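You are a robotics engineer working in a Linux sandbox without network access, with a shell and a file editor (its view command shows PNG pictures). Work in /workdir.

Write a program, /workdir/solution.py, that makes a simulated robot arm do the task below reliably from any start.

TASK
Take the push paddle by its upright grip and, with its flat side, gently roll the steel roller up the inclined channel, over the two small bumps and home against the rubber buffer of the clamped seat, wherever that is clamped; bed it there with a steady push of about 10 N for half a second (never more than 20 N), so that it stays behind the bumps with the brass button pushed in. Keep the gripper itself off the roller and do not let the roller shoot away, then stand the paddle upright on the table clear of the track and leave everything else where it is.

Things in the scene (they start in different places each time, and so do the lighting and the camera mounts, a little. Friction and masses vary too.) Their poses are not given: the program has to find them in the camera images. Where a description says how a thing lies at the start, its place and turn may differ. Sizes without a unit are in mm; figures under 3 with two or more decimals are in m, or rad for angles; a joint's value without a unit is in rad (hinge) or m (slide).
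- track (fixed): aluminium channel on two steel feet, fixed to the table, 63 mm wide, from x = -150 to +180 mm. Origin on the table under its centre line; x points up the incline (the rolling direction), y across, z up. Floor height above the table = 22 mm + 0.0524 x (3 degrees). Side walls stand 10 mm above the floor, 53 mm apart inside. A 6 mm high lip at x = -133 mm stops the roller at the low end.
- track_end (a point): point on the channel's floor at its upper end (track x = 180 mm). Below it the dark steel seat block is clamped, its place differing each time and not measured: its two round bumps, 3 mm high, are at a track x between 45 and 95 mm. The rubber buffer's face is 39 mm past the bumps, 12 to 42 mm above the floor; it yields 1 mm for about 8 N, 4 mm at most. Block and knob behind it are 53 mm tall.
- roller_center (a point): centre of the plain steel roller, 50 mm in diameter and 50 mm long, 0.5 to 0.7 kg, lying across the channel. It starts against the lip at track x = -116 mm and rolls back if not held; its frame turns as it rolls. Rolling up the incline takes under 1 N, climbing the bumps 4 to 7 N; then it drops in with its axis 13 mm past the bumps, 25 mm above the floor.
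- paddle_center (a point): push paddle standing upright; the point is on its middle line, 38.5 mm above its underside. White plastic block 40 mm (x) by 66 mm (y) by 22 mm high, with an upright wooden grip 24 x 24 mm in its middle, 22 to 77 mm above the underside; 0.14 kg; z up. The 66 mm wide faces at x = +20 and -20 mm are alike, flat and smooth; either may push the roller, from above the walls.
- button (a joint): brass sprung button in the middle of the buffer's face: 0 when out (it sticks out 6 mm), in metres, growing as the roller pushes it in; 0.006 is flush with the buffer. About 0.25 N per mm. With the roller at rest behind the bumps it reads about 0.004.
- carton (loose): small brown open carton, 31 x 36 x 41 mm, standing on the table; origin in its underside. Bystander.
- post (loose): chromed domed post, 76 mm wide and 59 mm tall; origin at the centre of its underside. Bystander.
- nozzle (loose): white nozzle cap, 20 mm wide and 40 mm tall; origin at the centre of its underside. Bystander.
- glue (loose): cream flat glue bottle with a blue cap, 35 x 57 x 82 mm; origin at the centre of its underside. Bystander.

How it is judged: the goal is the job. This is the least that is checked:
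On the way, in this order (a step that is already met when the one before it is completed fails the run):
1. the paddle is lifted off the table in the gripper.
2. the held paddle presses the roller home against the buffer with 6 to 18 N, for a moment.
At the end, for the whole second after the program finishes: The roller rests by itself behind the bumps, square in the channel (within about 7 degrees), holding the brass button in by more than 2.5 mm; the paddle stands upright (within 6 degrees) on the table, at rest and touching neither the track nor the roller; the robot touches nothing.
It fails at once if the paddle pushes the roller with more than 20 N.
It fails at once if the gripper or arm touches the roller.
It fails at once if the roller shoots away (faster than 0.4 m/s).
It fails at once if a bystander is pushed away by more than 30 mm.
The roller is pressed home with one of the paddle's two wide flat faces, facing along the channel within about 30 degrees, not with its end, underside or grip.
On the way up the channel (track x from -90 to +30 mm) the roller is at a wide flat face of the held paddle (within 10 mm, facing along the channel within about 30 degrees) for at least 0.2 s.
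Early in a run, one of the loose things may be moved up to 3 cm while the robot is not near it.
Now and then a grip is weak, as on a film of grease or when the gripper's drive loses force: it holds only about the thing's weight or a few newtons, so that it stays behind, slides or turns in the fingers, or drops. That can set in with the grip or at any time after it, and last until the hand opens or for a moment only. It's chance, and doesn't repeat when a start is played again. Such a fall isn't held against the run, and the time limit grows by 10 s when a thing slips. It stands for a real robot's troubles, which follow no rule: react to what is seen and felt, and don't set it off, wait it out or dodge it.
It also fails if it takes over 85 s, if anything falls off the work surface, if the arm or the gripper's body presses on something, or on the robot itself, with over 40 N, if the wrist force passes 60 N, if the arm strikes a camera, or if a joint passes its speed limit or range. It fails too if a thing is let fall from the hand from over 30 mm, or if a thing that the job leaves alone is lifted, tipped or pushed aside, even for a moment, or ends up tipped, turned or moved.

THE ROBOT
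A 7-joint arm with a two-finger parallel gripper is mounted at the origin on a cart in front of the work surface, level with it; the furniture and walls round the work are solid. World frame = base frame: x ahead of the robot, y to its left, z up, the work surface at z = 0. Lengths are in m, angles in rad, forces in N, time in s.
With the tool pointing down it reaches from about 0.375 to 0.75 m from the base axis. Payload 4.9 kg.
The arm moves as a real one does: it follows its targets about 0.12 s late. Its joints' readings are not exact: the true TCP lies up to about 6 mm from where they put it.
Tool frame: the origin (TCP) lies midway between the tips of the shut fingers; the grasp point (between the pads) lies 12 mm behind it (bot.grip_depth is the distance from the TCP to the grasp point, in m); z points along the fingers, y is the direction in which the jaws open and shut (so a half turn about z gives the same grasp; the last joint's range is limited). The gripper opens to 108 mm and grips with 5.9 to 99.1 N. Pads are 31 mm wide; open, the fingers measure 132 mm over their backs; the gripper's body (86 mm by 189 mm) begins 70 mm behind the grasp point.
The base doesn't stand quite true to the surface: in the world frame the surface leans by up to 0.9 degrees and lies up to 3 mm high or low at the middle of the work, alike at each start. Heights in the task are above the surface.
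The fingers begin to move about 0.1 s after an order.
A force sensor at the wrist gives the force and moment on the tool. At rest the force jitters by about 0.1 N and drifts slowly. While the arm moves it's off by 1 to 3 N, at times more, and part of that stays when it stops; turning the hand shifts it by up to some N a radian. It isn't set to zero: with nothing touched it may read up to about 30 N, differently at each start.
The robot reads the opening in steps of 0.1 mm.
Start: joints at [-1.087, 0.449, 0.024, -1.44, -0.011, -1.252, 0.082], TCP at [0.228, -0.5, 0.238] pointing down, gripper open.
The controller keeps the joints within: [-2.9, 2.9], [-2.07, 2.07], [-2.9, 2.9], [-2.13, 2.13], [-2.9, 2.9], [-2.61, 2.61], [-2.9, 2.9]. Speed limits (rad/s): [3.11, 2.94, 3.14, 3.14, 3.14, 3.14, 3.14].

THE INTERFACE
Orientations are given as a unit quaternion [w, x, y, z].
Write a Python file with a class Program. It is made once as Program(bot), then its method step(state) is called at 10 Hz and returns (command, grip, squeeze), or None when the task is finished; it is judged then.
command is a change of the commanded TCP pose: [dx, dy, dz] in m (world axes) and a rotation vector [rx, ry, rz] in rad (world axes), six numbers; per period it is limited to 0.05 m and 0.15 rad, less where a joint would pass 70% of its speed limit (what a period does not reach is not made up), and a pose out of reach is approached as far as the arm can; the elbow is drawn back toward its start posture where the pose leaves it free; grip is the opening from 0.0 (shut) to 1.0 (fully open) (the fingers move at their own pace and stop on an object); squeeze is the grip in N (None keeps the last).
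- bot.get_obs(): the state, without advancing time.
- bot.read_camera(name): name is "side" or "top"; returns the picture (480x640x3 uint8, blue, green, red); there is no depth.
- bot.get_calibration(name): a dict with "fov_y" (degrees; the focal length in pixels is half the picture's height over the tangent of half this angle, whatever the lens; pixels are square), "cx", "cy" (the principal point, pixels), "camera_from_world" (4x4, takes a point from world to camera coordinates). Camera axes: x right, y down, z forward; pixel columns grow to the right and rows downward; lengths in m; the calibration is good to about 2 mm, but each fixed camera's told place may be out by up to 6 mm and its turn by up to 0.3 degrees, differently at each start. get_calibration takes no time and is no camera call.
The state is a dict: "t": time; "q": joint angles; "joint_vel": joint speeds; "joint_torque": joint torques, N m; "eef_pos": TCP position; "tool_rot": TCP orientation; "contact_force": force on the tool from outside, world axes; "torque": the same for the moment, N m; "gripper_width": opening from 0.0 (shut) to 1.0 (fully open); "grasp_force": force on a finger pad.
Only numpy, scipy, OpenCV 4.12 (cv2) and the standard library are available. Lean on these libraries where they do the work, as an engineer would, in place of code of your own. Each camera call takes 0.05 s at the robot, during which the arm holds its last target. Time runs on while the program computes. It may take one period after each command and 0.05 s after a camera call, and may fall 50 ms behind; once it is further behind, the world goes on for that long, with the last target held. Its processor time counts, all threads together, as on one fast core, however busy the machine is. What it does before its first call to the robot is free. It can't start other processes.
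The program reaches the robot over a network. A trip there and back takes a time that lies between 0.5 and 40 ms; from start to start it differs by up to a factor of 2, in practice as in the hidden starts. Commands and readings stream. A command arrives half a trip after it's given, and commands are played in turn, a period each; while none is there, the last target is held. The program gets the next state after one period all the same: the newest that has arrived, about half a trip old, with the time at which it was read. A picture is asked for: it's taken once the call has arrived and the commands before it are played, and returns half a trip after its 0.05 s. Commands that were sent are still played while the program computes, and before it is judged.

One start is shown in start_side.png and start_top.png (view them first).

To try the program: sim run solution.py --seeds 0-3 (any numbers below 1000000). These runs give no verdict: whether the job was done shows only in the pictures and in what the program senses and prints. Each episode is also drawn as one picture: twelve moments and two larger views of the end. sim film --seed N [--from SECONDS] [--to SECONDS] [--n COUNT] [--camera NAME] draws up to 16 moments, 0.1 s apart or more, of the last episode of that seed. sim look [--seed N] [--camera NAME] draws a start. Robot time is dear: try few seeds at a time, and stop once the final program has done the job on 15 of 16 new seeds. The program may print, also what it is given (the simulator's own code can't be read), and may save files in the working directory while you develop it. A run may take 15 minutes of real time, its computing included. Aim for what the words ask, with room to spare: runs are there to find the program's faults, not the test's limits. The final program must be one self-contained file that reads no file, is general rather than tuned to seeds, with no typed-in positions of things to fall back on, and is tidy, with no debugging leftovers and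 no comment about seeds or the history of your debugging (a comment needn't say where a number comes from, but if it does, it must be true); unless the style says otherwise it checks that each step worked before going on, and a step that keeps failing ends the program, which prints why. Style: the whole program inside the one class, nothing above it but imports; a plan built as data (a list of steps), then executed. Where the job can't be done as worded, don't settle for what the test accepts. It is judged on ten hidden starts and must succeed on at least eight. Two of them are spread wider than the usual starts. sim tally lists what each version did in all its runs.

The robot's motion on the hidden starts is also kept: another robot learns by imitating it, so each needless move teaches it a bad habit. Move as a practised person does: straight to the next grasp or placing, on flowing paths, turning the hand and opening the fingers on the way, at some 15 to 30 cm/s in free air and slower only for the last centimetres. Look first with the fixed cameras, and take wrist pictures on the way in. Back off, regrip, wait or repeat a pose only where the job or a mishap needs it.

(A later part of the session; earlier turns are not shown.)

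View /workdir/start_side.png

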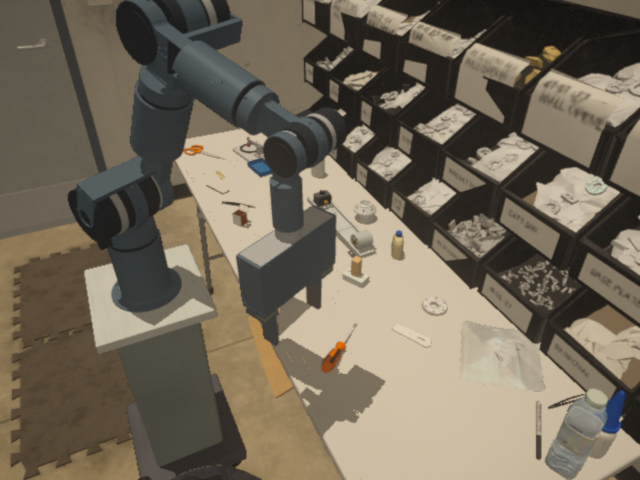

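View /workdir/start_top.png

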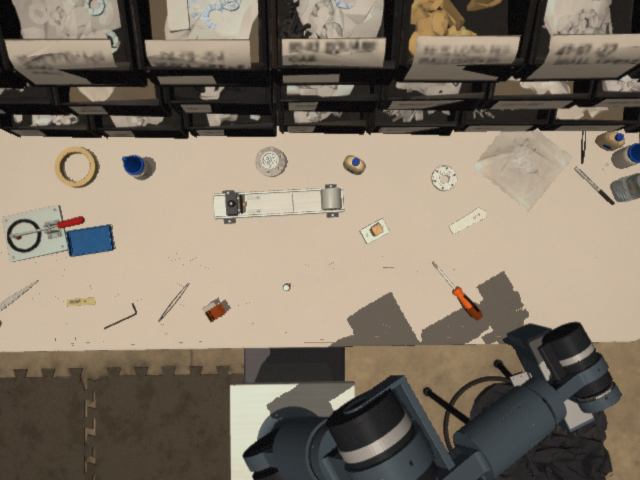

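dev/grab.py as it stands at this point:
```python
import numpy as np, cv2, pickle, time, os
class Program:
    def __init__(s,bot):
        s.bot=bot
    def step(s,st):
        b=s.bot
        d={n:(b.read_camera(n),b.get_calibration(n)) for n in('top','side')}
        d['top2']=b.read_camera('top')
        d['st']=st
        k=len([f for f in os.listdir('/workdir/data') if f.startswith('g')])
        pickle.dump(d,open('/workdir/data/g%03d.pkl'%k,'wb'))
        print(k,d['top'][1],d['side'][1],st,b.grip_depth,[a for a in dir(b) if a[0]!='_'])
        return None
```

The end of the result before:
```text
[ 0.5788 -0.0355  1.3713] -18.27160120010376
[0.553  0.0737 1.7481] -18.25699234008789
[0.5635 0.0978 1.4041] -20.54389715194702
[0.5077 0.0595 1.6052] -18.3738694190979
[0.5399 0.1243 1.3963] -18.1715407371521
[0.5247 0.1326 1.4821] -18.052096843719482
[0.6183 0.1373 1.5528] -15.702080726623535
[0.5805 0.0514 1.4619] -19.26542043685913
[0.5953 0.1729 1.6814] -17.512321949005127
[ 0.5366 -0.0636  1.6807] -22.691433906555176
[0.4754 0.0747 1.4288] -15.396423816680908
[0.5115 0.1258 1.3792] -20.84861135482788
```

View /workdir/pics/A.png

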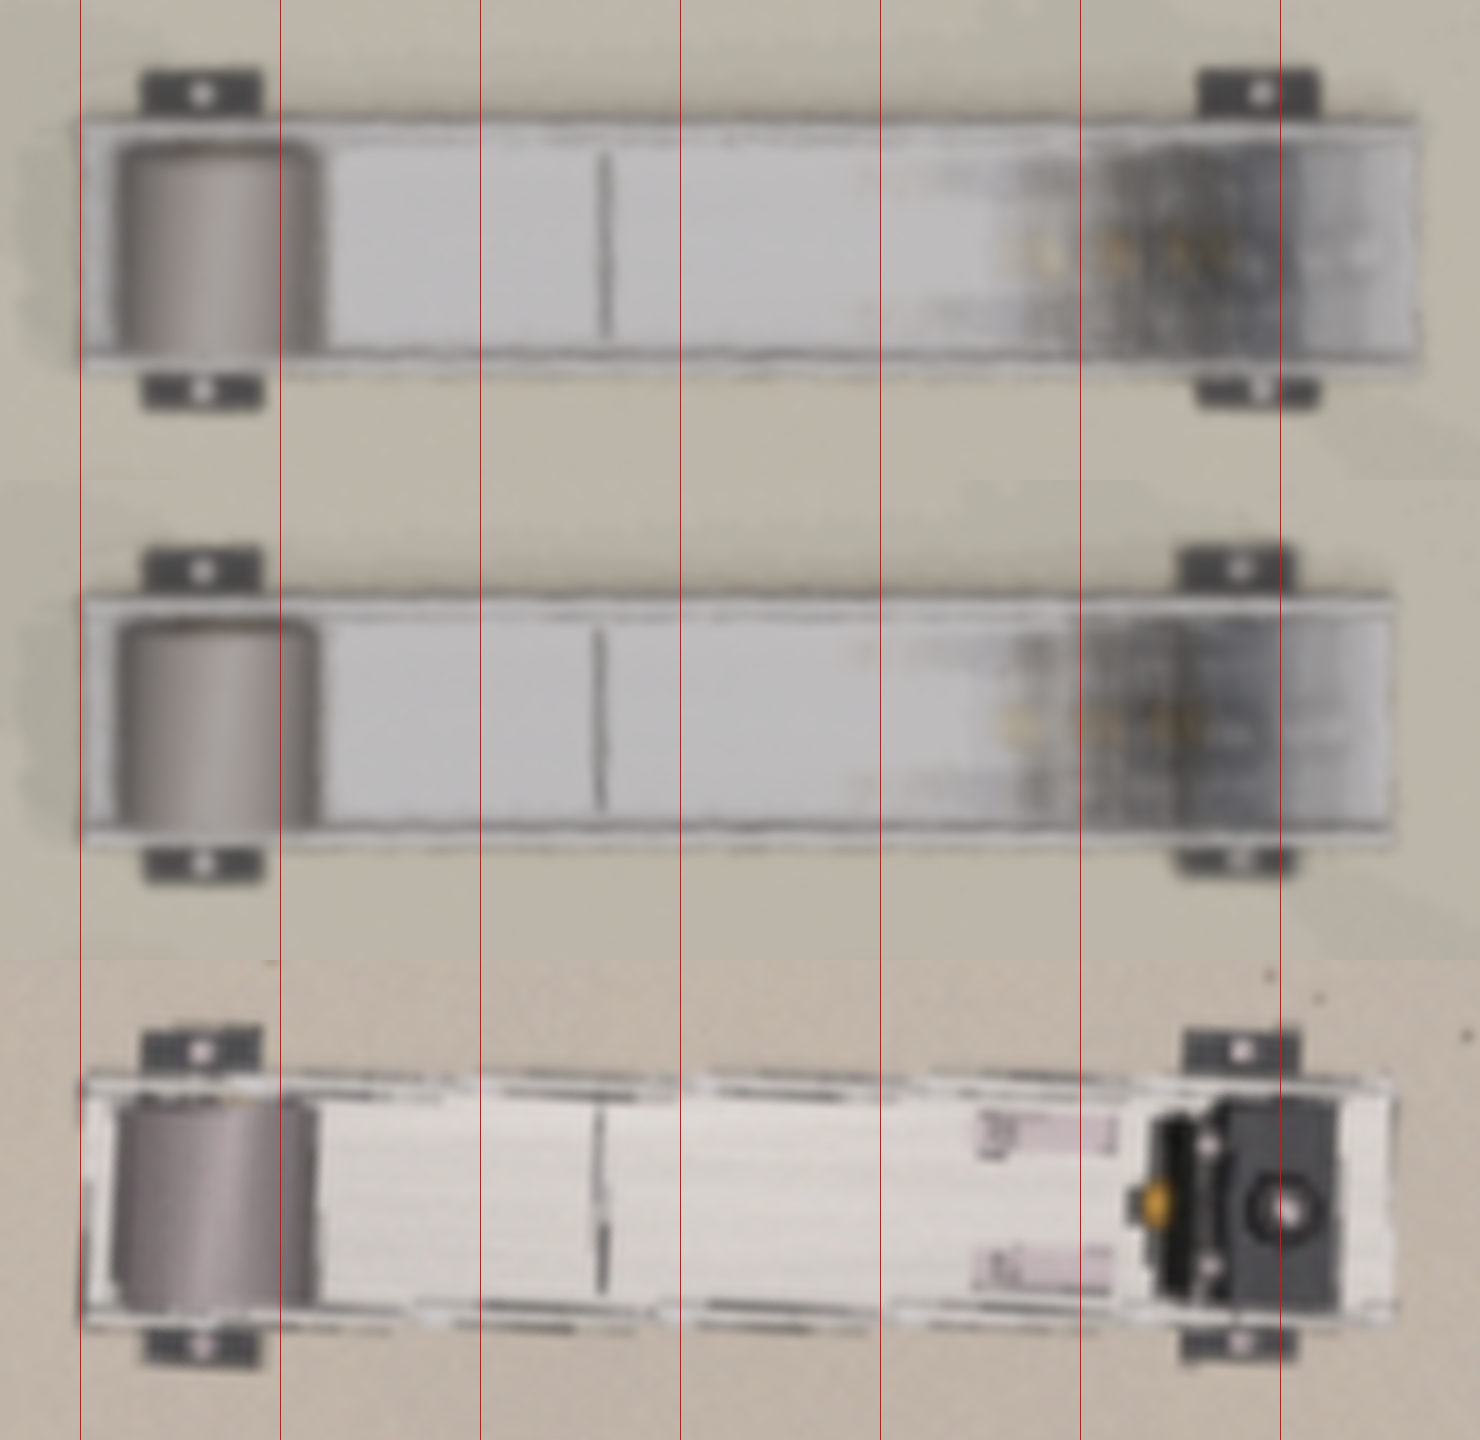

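```bash
cd /workdir; cat > dev/vis.py <<'E'
import cv2
import numpy as np
from scipy.optimize import minimize
class V:
    CELL=0.002
    AREA=((0.26,0.76),(-0.52,0.52))
    FEET=[(x,y) for x in(-0.120,0.145) for y in(-1,1)]
    @staticmethod
    def project(view,pts):
        p=pts@view['R'].T+view['t']
        return p[...,:2]/p[...,2:]*view['f']+view['c']
    @staticmethod
    def place(pose,pts):
        pose=np.asarray(pose,float)[...,None,:]
        c,s=np.cos(pose[...,3]),np.sin(pose[...,3]);x,y,z=np.asarray(pts).T
        return np.stack([c*x-s*y,s*x+c*y,z+0*c],-1)+pose[...,:3]
    def sample(s,view,layer,pts):
        uv=s.project(view,pts).astype('f4');flat=uv.reshape(-1,uv.shape[-2],2)
        out=cv2.remap(layer,flat,None,cv2.INTER_LINEAR,borderMode=cv2.BORDER_REPLICATE)
        return out.reshape(uv.shape[:-1]+layer.shape[2:])
    def mkview(s,im,cal):
        M=cal['camera_from_world']
        v=dict(R=M[:3,:3],t=M[:3,3],f=240/np.tan(np.radians(cal['fov_y'])/2),c=np.array([cal['cx'],cal['cy']]),im=im)
        v['eye']=-v['R'].T@v['t']
        log=np.log(im.astype('f4')+8)
        log-=np.median(s.sample(v,log,s.grid(0)[::8,::8]).reshape(-1,3),0)
        v['log']=log
        b,g,r=cv2.split(log)
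        v['grey']=cv2.GaussianBlur((b+g+r)/3,(0,0),.6)
        v['wood']=np.clip(((r+g)/2-b-.15)/.3,0,1)*np.clip((.55-(r-g))/.15,0,1)
        return v
    def grid(s,z):
        X,Y=np.meshgrid(np.arange(*s.AREA[0],s.CELL),np.arange(*s.AREA[1],s.CELL),indexing='ij')
        return np.stack([X,Y,X*0+z],-1)
    @staticmethod
    def climb(score,pose,steps,rounds=4):
        steps=np.array(steps,float)
        offs=np.stack(np.meshgrid(*[np.arange(-2,3)*d if d else [0] for d in steps]),-1).reshape(-1,len(steps))
        for k in range(rounds):
            trial=pose+offs/2**k;val=score(trial);pose=trial[val.argmax()]
        return pose,val.max()
    def find_track(s,v):
        G=s.grid(.004);flat=s.sample(v,v['grey'],G)
        foot=cv2.blur(cv2.morphologyEx(flat,cv2.MORPH_BLACKHAT,np.ones((13,13),'u1')),(5,5))
        seat=cv2.blur(-flat,(21,21))
        pad=90;h,w=flat.shape
        foot,seat=(np.pad(a,pad) for a in(foot,seat))
        marks=np.array([(x,.038*y,0) for x,y in s.FEET]+[(.135,0,0)])
        best=(0,None)
        for yaw in np.radians(np.arange(-180,180,2)):
            at=np.round(s.place((0,0,0,yaw),marks)[:,:2]/s.CELL).astype(int)+pad
            m=np.minimum.reduce([a[i:i+h:2,j:j+w:2] for a,(i,j) in zip([foot]*4+[seat],at)])
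            i,j=np.unravel_index(m.argmax(),m.shape)
            if m[i,j]>best[0]:best=(m[i,j],np.r_[G[2*i,2*j,:2],0,yaw])
        inner=[];outer=[]
        for x,y in s.FEET:
            for d in np.linspace(-.012,.012,4): inner.append((x+d,.0405*y,.004));outer.append((x+d,.046*y,.004))
            for e in(-1,1):
                for yy in(.038,.041): inner.append((x+.0125*e,yy*y,.004));outer.append((x+.0175*e,yy*y,.004))
        sc=lambda p:(s.sample(v,v['grey'],s.place(p,outer))-s.sample(v,v['grey'],s.place(p,inner))).mean(-1)
        pose,val=s.climb(sc,best[1],(.002,.002,0,.012))
        xs=np.arange(.075,.145,.0005)
        def prof(d,z,ys): return s.sample(v,v['grey'],s.place(pose,[(x+d,y,.022+.0524*x+z) for x in xs for y in ys])[None]).reshape(len(xs),-1).mean(1)
        ys=[-.018,-.014,-.01,.01,.014,.018]
        front=prof(-.003,.042,ys)-prof(.003,.042,ys); backe=prof(.050,.04,ys)-prof(.044,.04,ys)
        print('  seat',xs[front.argmax()],front.max().round(2),xs[backe.argmax()],backe.max().round(2),xs[(front+backe).argmax()],end=' ')
        return pose,best[0],val
    @staticmethod
    def outline(hx,hy,z,n=8):
        u=np.linspace(-.85,.85,n)
        pts=[(e*hx,t*hy,z) for e in(-1,1) for t in u]+[(t*hx,e*hy,z) for e in(-1,1) for t in u]
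        nrm=[(e,0,0) for e in(-1,1) for t in u]+[(0,e,0) for e in(-1,1) for t in u]
        return np.array(pts),np.array(nrm,float)
    def paddle_score(s,v,poses):
        rim,n=s.outline(.020,.033,.022,10)
        a,b,c=(s.sample(v,v['log'],s.place(poses,rim+n*d)) for d in(-.003,0,.003))
        e=np.minimum(np.linalg.norm(a-b,axis=-1)+np.linalg.norm(c-b,axis=-1),.5)
        return e.mean(-1)
    def find_paddle(s,v):
        n,lab,st,cen=cv2.connectedComponentsWithStats((v['wood']>.5).astype('u1'))
        res=[]
        for k in range(1,n):
            if not 50<st[k,4]<260:continue
            d=v['R'].T@np.r_[(cen[k]-v['c'])/v['f'],1];p=v['eye']+d*(.05-v['eye'][2])/d[2]
            if not all(lo<q<hi for q,(lo,hi) in zip(p,s.AREA)):continue
            poses=np.array([(p[0],p[1],0,a) for a in np.radians(np.arange(0,180,4))])
            pose,val=s.climb(lambda q:s.paddle_score(v,q),poses[s.paddle_score(v,poses).argmax()],(.001,.001,0,.03),3)
            top=s.sample(v,v['wood'],s.place(pose,[(x,y,.077) for x in(-.007,0,.007) for y in(-.007,0,.007)])[None]).mean()
            res.append((round(val,3),round(float(top),2),int(st[k,4]),pose.round(4),(pose-np.r_[p,0])[:2].round(4)))
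        return sorted(res,key=lambda r:-r[0]*r[1])
if __name__=='__main__':
    import glob,pickle,time
    s=V();A=[]
    for f in sorted(glob.glob('data/g*.pkl')):
        t=time.time();v=s.mkview(*pickle.load(open(f,'rb'))['top']);r=s.find_track(v);t1=time.time();print(r[0].round(4),round(r[1],2),round(r[2],2));R=s.find_paddle(v)
        for r in R:print('      ',r)
        print(round(t1-t,3),round(time.time()-t1,3))
        A.append((v['wood'][100:360,120:520]*255).astype('u1'))
    cv2.imwrite('pics/A.png',np.vstack([np.hstack(A[i:i+4]) for i in range(0,12,4)]))
E
python3 dev/vis.py
```

View /workdir/pics/A.png

```text
  seat 0.11200000000000003 0.45 0.11650000000000003 0.44 0.11500000000000003 [ 0.5835 -0.0125  0.     -1.7682] 0.26 0.41
       (np.float32(0.339), 0.55, 71, array([ 0.5227, -0.3239,  0.    ,  0.2718]), array([0.   , 0.002]))
       (np.float32(0.191), 0.24, 79, array([0.7364, 0.508 , 0.    , 1.9248]), array([-0.002 , -0.0002]))
0.058 0.009
  seat 0.10950000000000003 1.19 0.10600000000000002 0.6 0.10850000000000003 [0.553  0.0715 0.     1.7498] 0.23 0.39
       (np.float32(0.349), 0.56, 67, array([ 0.4462, -0.1761,  0.    ,  0.2394]), array([0.    , 0.0005]))
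0.045 0.005
  seat 0.11200000000000003 0.26 0.13900000000000007 0.52 0.13900000000000007 [ 0.567   0.1195  0.     -1.7378] 0.37 0.37
       (np.float32(0.413), 0.56, 80, array([ 0.526 , -0.3229,  0.    ,  0.0225]), array([-0.0002,  0.0027]))
0.044 0.004
  seat 0.11500000000000003 1.22 0.0775 0.8 0.11450000000000003 [0.5078 0.0595 0.     1.6042] 0.4 0.45
       (np.float32(0.422), 0.59, 72, array([ 0.4688, -0.2832,  0.    ,  1.9721]), array([-0.0018,  0.0018]))
0.041 0.005
  seat 0.12300000000000004 1.28 0.0845 0.88 0.12200000000000004 [0.5398 0.1235 0.     1.3993] 0.42 0.43
       (np.float32(0.336), 0.63, 86, array([ 0.4181, -0.2727,  0.    ,  1.7055]), array([0.001 , 0.0005]))
       (np.float32(0.264), 0.28, 99, array([ 0.7059, -0.2157,  0.    ,  0.2619]), array([-0.0015,  0.002 ]))
0.044 0.008
  seat 0.0825 1.35 0.0785 0.69 0.0815 [0.5245 0.1315 0.     1.4811] 0.43 0.42
       (np.float32(0.355), 0.72, 88, array([ 0.5062, -0.2223,  0.    ,  1.4886]), array([-0.0005,  0.0008]))
       (np.float32(0.288), 0.13, 90, array([ 0.7165, -0.2025,  0.    ,  1.0697]), array([-0.0008,  0.0013]))
0.04 0.008
  seat 0.09650000000000002 0.81 0.09450000000000001 0.56 0.09600000000000002 [0.6185 0.1373 0.     1.5543] 0.25 0.39
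       (np.float32(0.339), 0.59, 62, array([ 0.5692, -0.1755,  0.    ,  2.3511]), array([-0.0027,  0.0028]))
       (np.float32(0.265), 0.27, 67, array([ 0.3496, -0.452 ,  0.    ,  2.0869]), array([ 0.0032, -0.0005]))
       (np.float32(0.244), 0.21, 64, array([0.428 , 0.1634, 0.    , 3.1168]), array([0.0027, 0.0035]))
0.043 0.012
  seat 0.11900000000000004 1.31 0.0795 1.0 0.11800000000000004 [0.5808 0.0525 0.     1.4631] 0.32 0.44
       (np.float32(0.353), 0.57, 72, array([ 0.5101, -0.218 ,  0.    ,  2.8647]), array([-0.0015,  0.0008]))
0.041 0.005
  seat 0.08650000000000001 1.22 0.083 0.68 0.0855 [0.5955 0.1715 0.     1.683 ] 0.36 0.4
       (np.float32(0.389), 0.68, 90, array([ 0.4995, -0.2777,  0.    ,  2.4758]), array([-0.0025,  0.0015]))
       (np.float32(0.283), 0.15, 76, array([ 0.6738, -0.2192,  0.    ,  0.6231]), array([ 0.0035, -0.0015]))
0.041 0.008
  seat 0.0845 1.01 0.0785 0.7 0.083 [ 0.537  -0.0645  0.      1.6785] 0.38 0.53
       (np.float32(0.404), 0.55, 81, array([ 0.4418, -0.2791,  0.    ,  1.1643]), array([0.0007, 0.0012]))
0.042 0.005
  seat 0.09950000000000002 0.87 0.09650000000000002 0.64 0.09850000000000002 [0.4755 0.0765 0.     1.4282] 0.34 0.33
       (np.float32(0.296), 0.63, 124, array([0.3654, 0.1806, 0.    , 2.5808]), array([ 0.002 , -0.0033]))
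0.044 0.005
  seat 0.12400000000000004 1.28 0.0845 0.76 0.12300000000000004 [0.511  0.1285 0.     1.3824] 0.38 0.38
       (np.float32(0.38), 0.59, 79, array([ 0.4026, -0.2264,  0.    ,  1.6282]), array([0.0003, 0.0023]))
0.041 0.005
```

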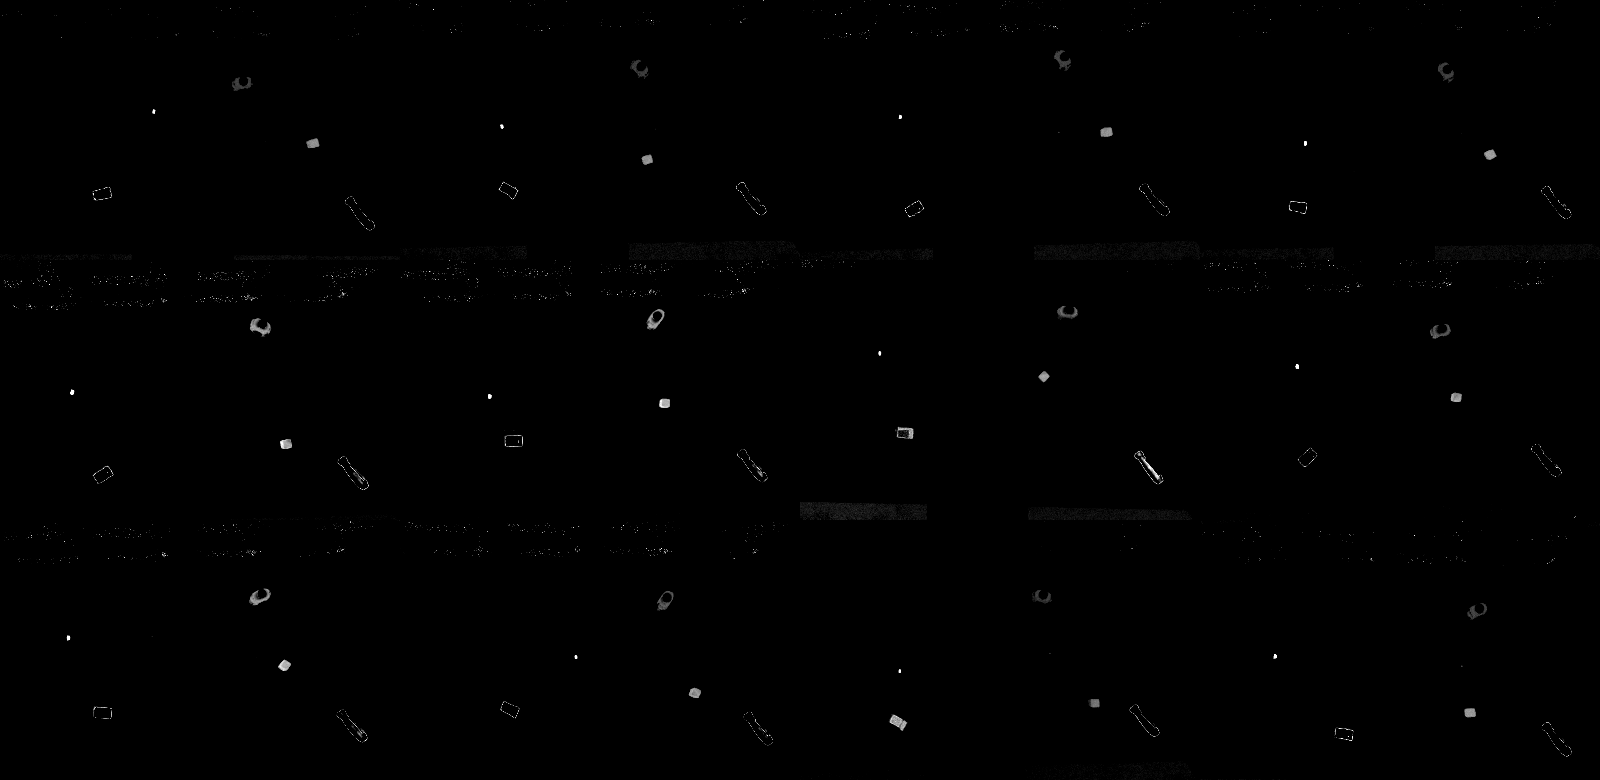

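```bash
cd /workdir; cat dev/vis.py | sed '/^if __name__/,$d' > dev/ex1.py; cat >> dev/ex1.py <<'E'
import pickle,os
from scipy.spatial.transform import Rotation as Rot
class Program(V):
    def __init__(s,bot): s.bot=bot;s.g=s.run();s.log=[];s.pics=[]
    def step(s,st):
        s.st=st
        if not s.log: s.p=st['eef_pos'].copy();s.R=Rot.from_quat(st['tool_rot'],scalar_first=True);s.grip=1
        s.log.append(dict(st,cmd=s.p.copy()))
        r=next(s.g,None)
        if r is None:
            k=len([f for f in os.listdir('/workdir/data') if f.startswith('e')]);pickle.dump((s.log,s.pics),open('/workdir/data/e%03d.pkl'%k,'wb'))
        return r
    def to(s,p,R=None):
        R=R or s.R;c=np.r_[p-s.p,(R*s.R.inv()).as_rotvec()];s.p=np.array(p);s.R=R;return c,s.grip,50
    def go(s,p,yaw,v=.25,shots=False):
        R1=Rot.from_euler('xz',[np.pi,yaw]);p0=s.p.copy();R0=s.R;n=max(5,int(np.linalg.norm(p-p0)/v*15))
        for k in range(1,n+1):
            u=(1-np.cos(np.pi*k/n))/2
            yield s.to(p0+u*(p-p0),Rot.from_rotvec(u*(R1*R0.inv()).as_rotvec())*R0)
    def wait(s,n):
        for _ in range(n): yield s.to(s.p)
    def shot(s): s.pics.append((s.st,{n:(s.bot.read_camera(n),s.bot.get_calibration(n)) for n in('top','side')}))
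    def run(s):
        s.shot();v=s.mkview(*s.pics[0][1]['top']);P=s.find_paddle(v)[0][3]
        yaw=(P[3]+np.pi/2+np.pi/2+.4)%np.pi-np.pi/2-.4
        a=s.p.copy();b=np.r_[P[:2],.12];s.grip=.6
        for u in(.5,.75,1):
            yield from s.go(a+u*(b-a),-1.14+u*(yaw+1.14));yield from s.wait(4);s.shot()
        yield from s.go(np.r_[P[:2],.042],yaw);yield from s.wait(4);s.shot()
        yield from s.go(b,yaw);s.grip=0
        for xy in[(.43,-.3),(.62,-.33),(.46,.0),(.46,.3),(.65,.31)]:
            yield from s.go(np.r_[xy,.12],0);yield from s.go(np.r_[xy,.013],0);yield from s.wait(4)
            f0=s.st['contact_force'][2]
            while s.st['contact_force'][2]-f0<4 and s.p[2]>-.015: yield s.to(s.p-[0,0,.0005])
            yield from s.wait(4)
            print(s.st['eef_pos'].round(4),s.p.round(4),(s.st['contact_force'][2]-f0).round(1))
            yield from s.go(np.r_[xy,.12],0)
E
sim run dev/ex1.py --seeds 0,7,2 || sim run dev/ex1.py --seeds 0
python3 - <<'E'
import pickle,cv2,numpy as np,glob
rows=[]
for f in sorted(glob.glob('data/e*.pkl')):
    log,pics=pickle.load(open(f,'rb'))
    rows.append(np.hstack([p[1]['top'][0][150:380,300:530] for p in pics[1:]]));rows.append(np.hstack([p[1]['side'][0][110:340,250:480] for p in pics[1:]]))
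cv2.imwrite('pics/A.png',cv2.resize(np.vstack(rows[:4]),None,fx=2,fy=2,interpolation=cv2.INTER_CUBIC))
E
```

View /workdir/pics/A.png

```text
seed 0: stopped at 33.37 s: the arm or the gripper's body pressed on something with over 40 N (gripper body/arm wrist3 on cone_c0) (33.37 s)
  peaks (forces smoothed over 0.04 s; joint_speed as a share of its limit): {'wrist_N': 47.85, 'joint_speed': 0.48}
  printed:
    [ 4.301e-01 -3.002e-01  4.000e-04] [ 0.43   -0.3    -0.0005] 14.5
    [ 0.6201 -0.3302 -0.0027] [ 0.62   -0.33   -0.0035] 5.9
    [ 4.601e-01 -2.000e-04 -1.600e-03] [ 0.46    0.     -0.0025] 15.9
    [ 0.4601  0.2998 -0.0041] [ 0.46   0.3   -0.005] 12.0
seed 7: ran (40.28 s)
  peaks (forces smoothed over 0.04 s; joint_speed as a share of its limit): {'wrist_N': 25.59, 'joint_speed': 0.58}
  printed:
    [ 4.301e-01 -3.002e-01  4.000e-04] [ 0.43   -0.3    -0.0005] 13.5
    [ 0.6201 -0.3302 -0.0028] [ 0.62  -0.33  -0.004] 9.8
    [ 4.601e-01 -2.000e-04 -1.700e-03] [ 0.46    0.     -0.0025] 14.9
    [ 0.4601  0.2998 -0.0041] [ 0.46   0.3   -0.005] 11.1
    [ 0.6563  0.3026 -0.    ] [ 0.65    0.31   -0.0035] 4.2
seed 2: stopped at 33.51 s: the arm or the gripper's body pressed on something with over 40 N (gripper body/arm wrist3 on cone_c0) (33.51 s)
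  peaks (forces smoothed over 0.04 s; joint_speed as a share of its limit): {'wrist_N': 47.68, 'joint_speed': 0.48}
  printed:
    [ 4.301e-01 -3.002e-01  4.000e-04] [ 0.43   -0.3    -0.0005] 14.3
    [ 0.6201 -0.3302 -0.0028] [ 0.62  -0.33  -0.004] 10.6
    [ 4.601e-01 -2.000e-04 -1.700e-03] [ 0.46    0.     -0.0025] 16.2
    [ 0.4601  0.2998 -0.0041] [ 0.46   0.3   -0.005] 11.4
seed 0 drawn, picture: /workdir/pics/film_15_0.png
seed 2 drawn, picture: /workdir/pics/film_15_2.png
seed 7 drawn, picture: /workdir/pics/film_15_7.png
3 run
```

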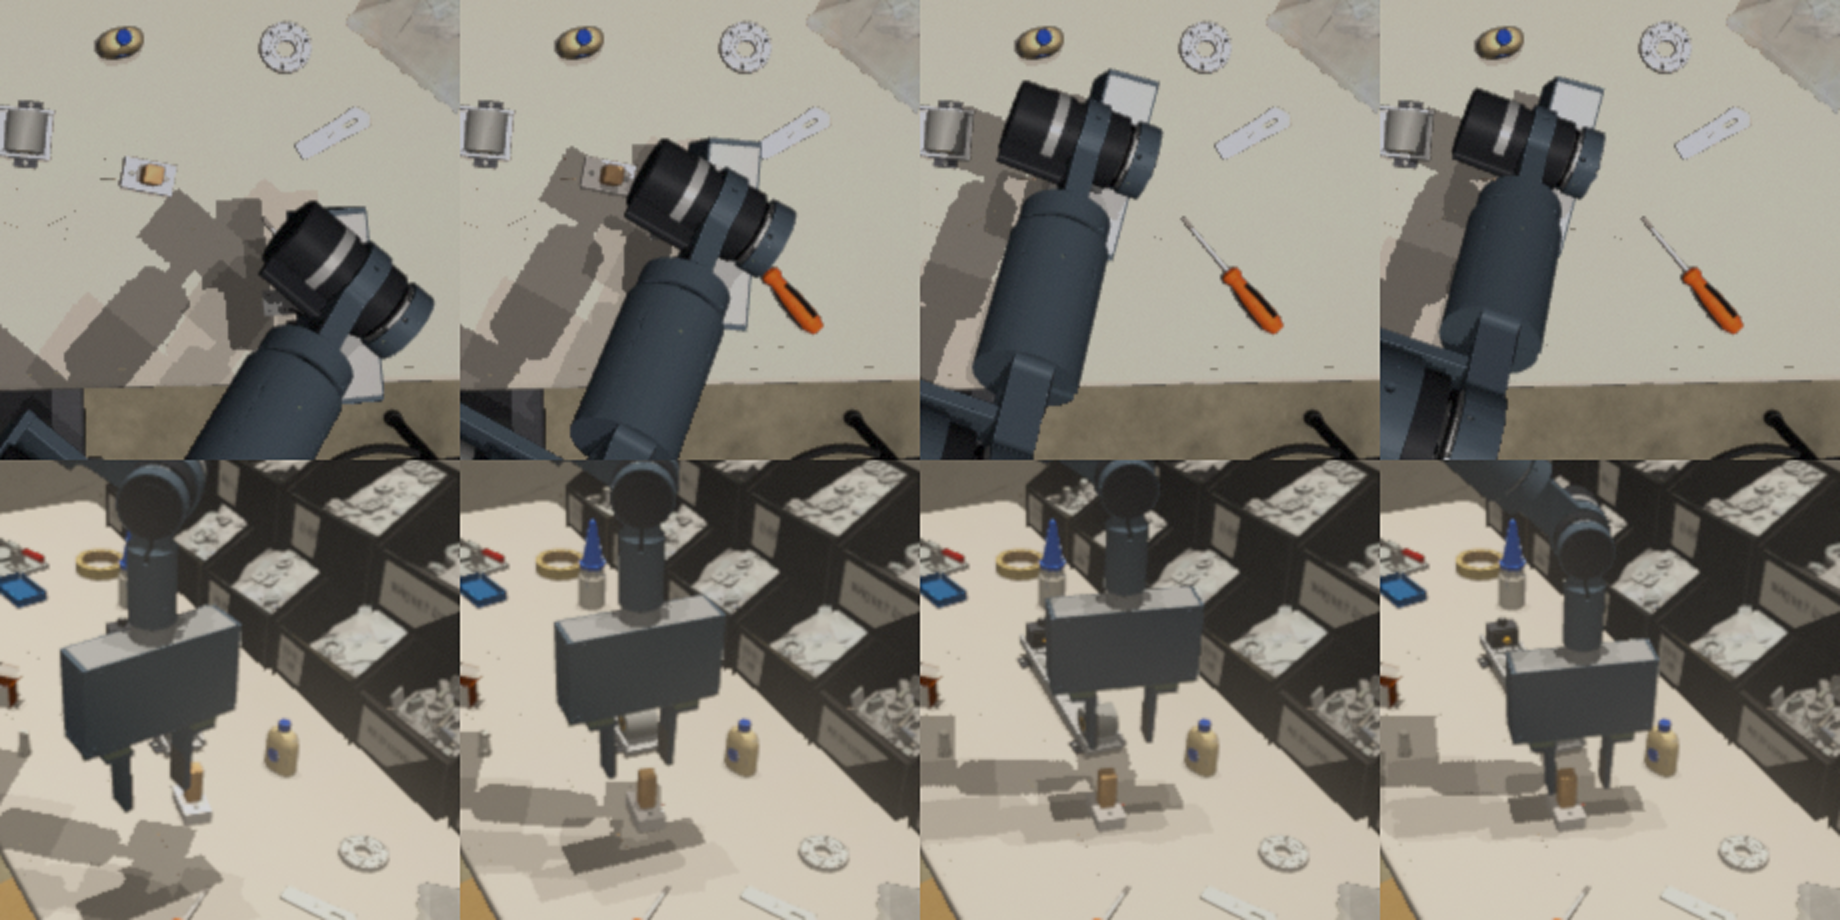

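```bash
cd /workdir; cat > dev/p2.py <<'E'
import sys;sys.path.insert(0,'dev')
from vis import *
import pickle,itertools
from scipy.spatial.transform import Rotation as Rot
s=V();log,pics=pickle.load(open('data/e000.pkl','rb'));A=[]
def box(lo,hi):
    c=np.array(list(itertools.product(*zip(lo,hi))));return [(c[i],c[j]) for i in range(8) for j in range(i) if (c[i]!=c[j]).sum()==1]
for st,p in pics[:4]:
    v=s.mkview(*p['side']);R=Rot.from_quat(st['tool_rot'],scalar_first=True);w=st['gripper_width']*.054
    c=s.project(v,st['eef_pos']+[0,0,.09]).astype(int);K=6;o=c-[70,75]
    im=cv2.resize((255*(v['im'][o[1]:o[1]+150,o[0]:o[0]+140]/255)**.7).astype('u1'),None,fx=K,fy=K,interpolation=cv2.INTER_CUBIC)
    for a,b in box((-.043,-.0945,-.19),(.043,.0945,-.0815))+box((-.0155,w,-.08),(.0155,w+.012,0))+box((-.0155,-w-.012,-.08),(.0155,-w,0)):
        q=((s.project(v,R.apply([a,b])+st['eef_pos'])-o+.5)*K).astype(int);cv2.line(im,q[0],q[1],(0,255,0),1)
    A.append(im)
cv2.imwrite('pics/A.png',np.vstack([np.hstack(A[:2]),np.hstack(A[2:])]))
np.set_printoptions(suppress=True,precision=4,linewidth=200)
for l in log[:60]: print(round(l['t'],3),l['cmd'],l['eef_pos']-l['cmd'],l['contact_force'].round(1),l['torque'].round(3),round(l['gripper_width'],3))
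E
python3 dev/p2.py
```

View /workdir/pics/A.png

```text
0.0 [ 0.2281 -0.5002  0.2383] [0. 0. 0.] [ 1.7 -5.8  0.6] [-0.142 -0.043 -0.049] 1.0
0.208 [ 0.2305 -0.4978  0.2373] [-0.0022 -0.0023  0.0011] [ 1.3 -6.1  0.7] [-0.147 -0.008 -0.062] 1.0
0.308 [ 0.2375 -0.4908  0.2343] [-0.0073 -0.0076  0.0031] [ 1.2 -6.7  1.4] [-0.205  0.005 -0.069] 0.933
0.408 [ 0.2487 -0.4796  0.2296] [-0.0127 -0.0128  0.0051] [ 1.5 -6.2  0.8] [-0.197  0.019 -0.053] 0.817
0.508 [ 0.2633 -0.4649  0.2235] [-0.017  -0.0172  0.007 ] [ 0.7 -6.4  1. ] [-0.19   0.006 -0.065] 0.695
0.608 [ 0.2803 -0.4479  0.2164] [-0.0201 -0.0205  0.0085] [ 0.2 -6.3 -0.2] [-0.178 -0.006 -0.056] 0.613
0.708 [ 0.2986 -0.4297  0.2087] [-0.0218 -0.0224  0.0094] [ 0.7 -6.3  0.9] [-0.16  -0.015 -0.054] 0.602
0.808 [ 0.3168 -0.4114  0.2011] [-0.022  -0.0227  0.0097] [ 1.1 -6.1  0.4] [-0.138 -0.033 -0.057] 0.6
0.908 [ 0.3338 -0.3944  0.1939] [-0.0208 -0.0215  0.0094] [ 1.4 -5.5 -0.8] [-0.124 -0.05  -0.053] 0.6
1.008 [ 0.3484 -0.3798  0.1878] [-0.018  -0.0188  0.009 ] [ 1.2 -7.4  0.6] [-0.113 -0.079 -0.05 ] 0.6
1.108 [ 0.3597 -0.3686  0.1831] [-0.0141 -0.0148  0.0076] [ 2.2 -5.   0.1] [-0.089 -0.082 -0.041] 0.6
1.208 [ 0.3667 -0.3615  0.1802] [-0.0092 -0.0097  0.0055] [ 3.4 -5.7  0. ] [-0.089 -0.091 -0.053] 0.6
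1.308 [ 0.3691 -0.3591  0.1791] [-0.0037 -0.004   0.003 ] [ 1.8 -5.3  0.9] [-0.09  -0.103 -0.05 ] 0.6
1.408 [ 0.3691 -0.3591  0.1791] [-0.0002 -0.0005  0.0014] [ 2.2 -5.6 -0.1] [-0.111 -0.094 -0.039] 0.6
1.508 [ 0.3691 -0.3591  0.1791] [ 0.0001 -0.0003  0.0008] [ 1.5 -5.7  0.9] [-0.163 -0.028 -0.038] 0.6
1.608 [ 0.3691 -0.3591  0.1791] [-0.     -0.0004  0.0006] [ 1.6 -6.   0.7] [-0.138 -0.027 -0.049] 0.6
1.708 [ 0.3691 -0.3591  0.1791] [-0.0001 -0.0004  0.0004] [ 1.6 -6.   0.8] [-0.148 -0.043 -0.054] 0.6
1.925 [ 0.3738 -0.3544  0.1772] [-0.0045 -0.0049  0.0021] [ 1.2 -6.1  0.4] [-0.198  0.014 -0.031] 0.6
2.025 [ 0.3867 -0.3415  0.1718] [-0.0136 -0.0142  0.0058] [ 1.5 -7.2  1. ] [-0.246  0.061 -0.039] 0.6
2.125 [ 0.4043 -0.3238  0.1644] [-0.0204 -0.0214  0.0088] [ 1.7 -7.7  0.3] [-0.23   0.052 -0.039] 0.6
2.225 [ 0.422  -0.3062  0.157 ] [-0.0218 -0.0229  0.0095] [ 0.8 -7.   0.5] [-0.179 -0.004 -0.049] 0.6
2.325 [ 0.4349 -0.2933  0.1516] [-0.0175 -0.0179  0.0074] [ 2.  -4.8  0.2] [-0.115 -0.105 -0.03 ] 0.6
2.425 [ 0.4396 -0.2886  0.1496] [-0.009 -0.008  0.003] [ 2.4 -3.9  0.3] [-0.033 -0.136 -0.046] 0.6
2.525 [ 0.4396 -0.2886  0.1496] [-0.0021 -0.0006 -0.0001] [ 2.3 -4.9  0.3] [-0.048 -0.112 -0.025] 0.6
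2.625 [ 0.4396 -0.2886  0.1496] [-0.0005  0.0004 -0.0004] [ 1.5 -6.2  1. ] [-0.157 -0.033 -0.028] 0.6
2.725 [ 0.4396 -0.2886  0.1496] [-0.0005 -0.0002 -0.0003] [ 2.1 -6.   0.7] [-0.155 -0.034 -0.022] 0.6
2.825 [ 0.4396 -0.2886  0.1496] [-0.0006 -0.0005 -0.0003] [ 1.8 -5.7  0.7] [-0.141 -0.051 -0.03 ] 0.6
3.042 [ 0.4443 -0.2838  0.1476] [-0.0047 -0.0052  0.002 ] [ 1.2 -6.3  0.8] [-0.203  0.011 -0.028] 0.6
3.142 [ 0.4572 -0.2709  0.1422] [-0.0132 -0.0144  0.0067] [ 1.3 -7.3  0.8] [-0.26   0.075 -0.032] 0.6
3.242 [ 0.4748 -0.2533  0.1348] [-0.0197 -0.0217  0.0099] [ 0.9 -7.7  0.7] [-0.236  0.06  -0.018] 0.6
3.342 [ 0.4925 -0.2356  0.1274] [-0.0211 -0.0231  0.0105] [ 1.3 -5.9  1.2] [-0.166 -0.004 -0.023] 0.6
3.442 [ 0.5054 -0.2227  0.122 ] [-0.0168 -0.0182  0.0084] [ 1.7 -5.   2. ] [-0.105 -0.081 -0.01 ] 0.6
3.542 [ 0.5101 -0.218   0.12  ] [-0.008  -0.0084  0.0041] [ 3.1 -3.8  0.2] [-0.039 -0.137 -0.013] 0.6
3.642 [ 0.5101 -0.218   0.12  ] [-0.0013 -0.0011  0.0007] [ 2.6 -4.4 -0.5] [-0.055 -0.116 -0.025] 0.6
3.742 [ 0.5101 -0.218   0.12  ] [-0.0002 -0.0001  0.0003] [ 1.4 -5.9  0.8] [-0.16  -0.046 -0.012] 0.6
3.842 [ 0.5101 -0.218   0.12  ] [-0.0004 -0.0006  0.0002] [ 1.5 -6.2  0.6] [-0.161 -0.021 -0.02 ] 0.6
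3.942 [ 0.5101 -0.218   0.12  ] [-0.0002 -0.0008  0.0002] [ 1.6 -6.1  0.6] [-0.168 -0.031 -0.022] 0.6
4.158 [ 0.5101 -0.218   0.1126] [ 0.0007 -0.0007  0.0075] [ 1.1 -6.6  1.6] [-0.149 -0.01  -0.005] 0.6
4.258 [ 0.5101 -0.218   0.0931] [ 0.0016 -0.001   0.0216] [ 1.7 -5.8  1.9] [-0.152 -0.028 -0.021] 0.6
4.358 [ 0.5101 -0.218   0.0689] [ 0.0015 -0.0009  0.0293] [ 1.9 -5.5  1.6] [-0.142 -0.026 -0.008] 0.6
4.458 [ 0.5101 -0.218   0.0494] [ 0.0009 -0.0008  0.0262] [ 2.5 -5.3 -0.1] [-0.136 -0.032 -0.006] 0.6
4.558 [ 0.5101 -0.218   0.042 ] [-0.0003 -0.0005  0.0132] [ 1.7 -5.7 -0.1] [-0.152 -0.034 -0.02 ] 0.6
4.658 [ 0.5101 -0.218   0.042 ] [-0.001  -0.0001  0.0021] [ 1.5 -5.8 -1.3] [-0.141 -0.016 -0.01 ] 0.6
4.758 [ 0.5101 -0.218   0.042 ] [-0.0003 -0.0003  0.0002] [ 1.6 -6.   0.7] [-0.153 -0.044 -0.001] 0.6
4.858 [ 0.5101 -0.218   0.042 ] [ 0.0003 -0.0004  0.0005] [ 1.6 -5.9  0.8] [-0.154 -0.035 -0.015] 0.6
4.958 [ 0.5101 -0.218   0.042 ] [ 0.0005 -0.0001  0.0006] [ 1.7 -6.   1.2] [-0.164 -0.036 -0.025] 0.6
5.175 [ 0.5101 -0.218   0.0494] [ 0.0001 -0.0001 -0.0066] [ 2.4 -6.7 -0. ] [-0.18  -0.082 -0.003] 0.6
5.275 [ 0.5101 -0.218   0.0689] [-0.0013  0.0004 -0.0206] [ 1.5 -6.4 -1.5] [-0.138 -0.    -0.013] 0.6
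5.375 [ 0.5101 -0.218   0.0931] [-0.0011  0.0002 -0.0283] [ 2.3 -7.1 -1. ] [-0.158 -0.045 -0.011] 0.6
5.475 [ 0.5101 -0.218   0.1126] [-0.     -0.0001 -0.025 ] [ 2.  -5.2  0.8] [-0.14  -0.035 -0.019] 0.6
5.575 [ 0.5101 -0.218   0.12  ] [ 0.0009 -0.0005 -0.0119] [ 2.1 -5.6  1. ] [-0.147 -0.021 -0.014] 0.6
5.675 [ 0.5047 -0.2235  0.12  ] [ 0.0061  0.0042 -0.0011] [ 2.3 -6.   1.1] [-0.094 -0.068 -0.03 ] 0.6
5.775 [ 0.4901 -0.2385  0.12  ] [0.0162 0.0152 0.0008] [ 1.6 -4.7  1.1] [-0.015 -0.164 -0.034] 0.533
5.875 [ 0.4701 -0.259   0.12  ] [0.0237 0.0243 0.0002] [ 2.7 -4.3  2. ] [-0.035 -0.134 -0.028] 0.418
5.975 [ 0.45   -0.2795  0.12  ] [0.0254 0.0256 0.0004] [ 1.  -6.6  0.7] [-0.124 -0.067 -0.035] 0.295
6.075 [ 0.4354 -0.2945  0.12  ] [0.0202 0.0199 0.0008] [ 1.2 -7.1  0. ] [-0.22   0.026 -0.047] 0.172
6.175 [ 0.43 -0.3   0.12] [0.0097 0.0089 0.0011] [ 0.4 -6.3  0.6] [-0.256  0.072 -0.07 ] 0.051
6.275 [ 0.43   -0.3     0.1128] [0.0019 0.0006 0.0078] [ 0.3 -6.   2.4] [-0.214  0.046 -0.064] 0.006
6.375 [ 0.43   -0.3     0.0932] [ 0.0012 -0.0017  0.0222] [ 1.6 -5.7  2.6] [-0.129 -0.035 -0.052] 0.005
6.475 [ 0.43   -0.3     0.0665] [ 0.0018 -0.0018  0.0328] [ 1.4 -4.9  2.9] [-0.134 -0.033 -0.072] 0.005
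```

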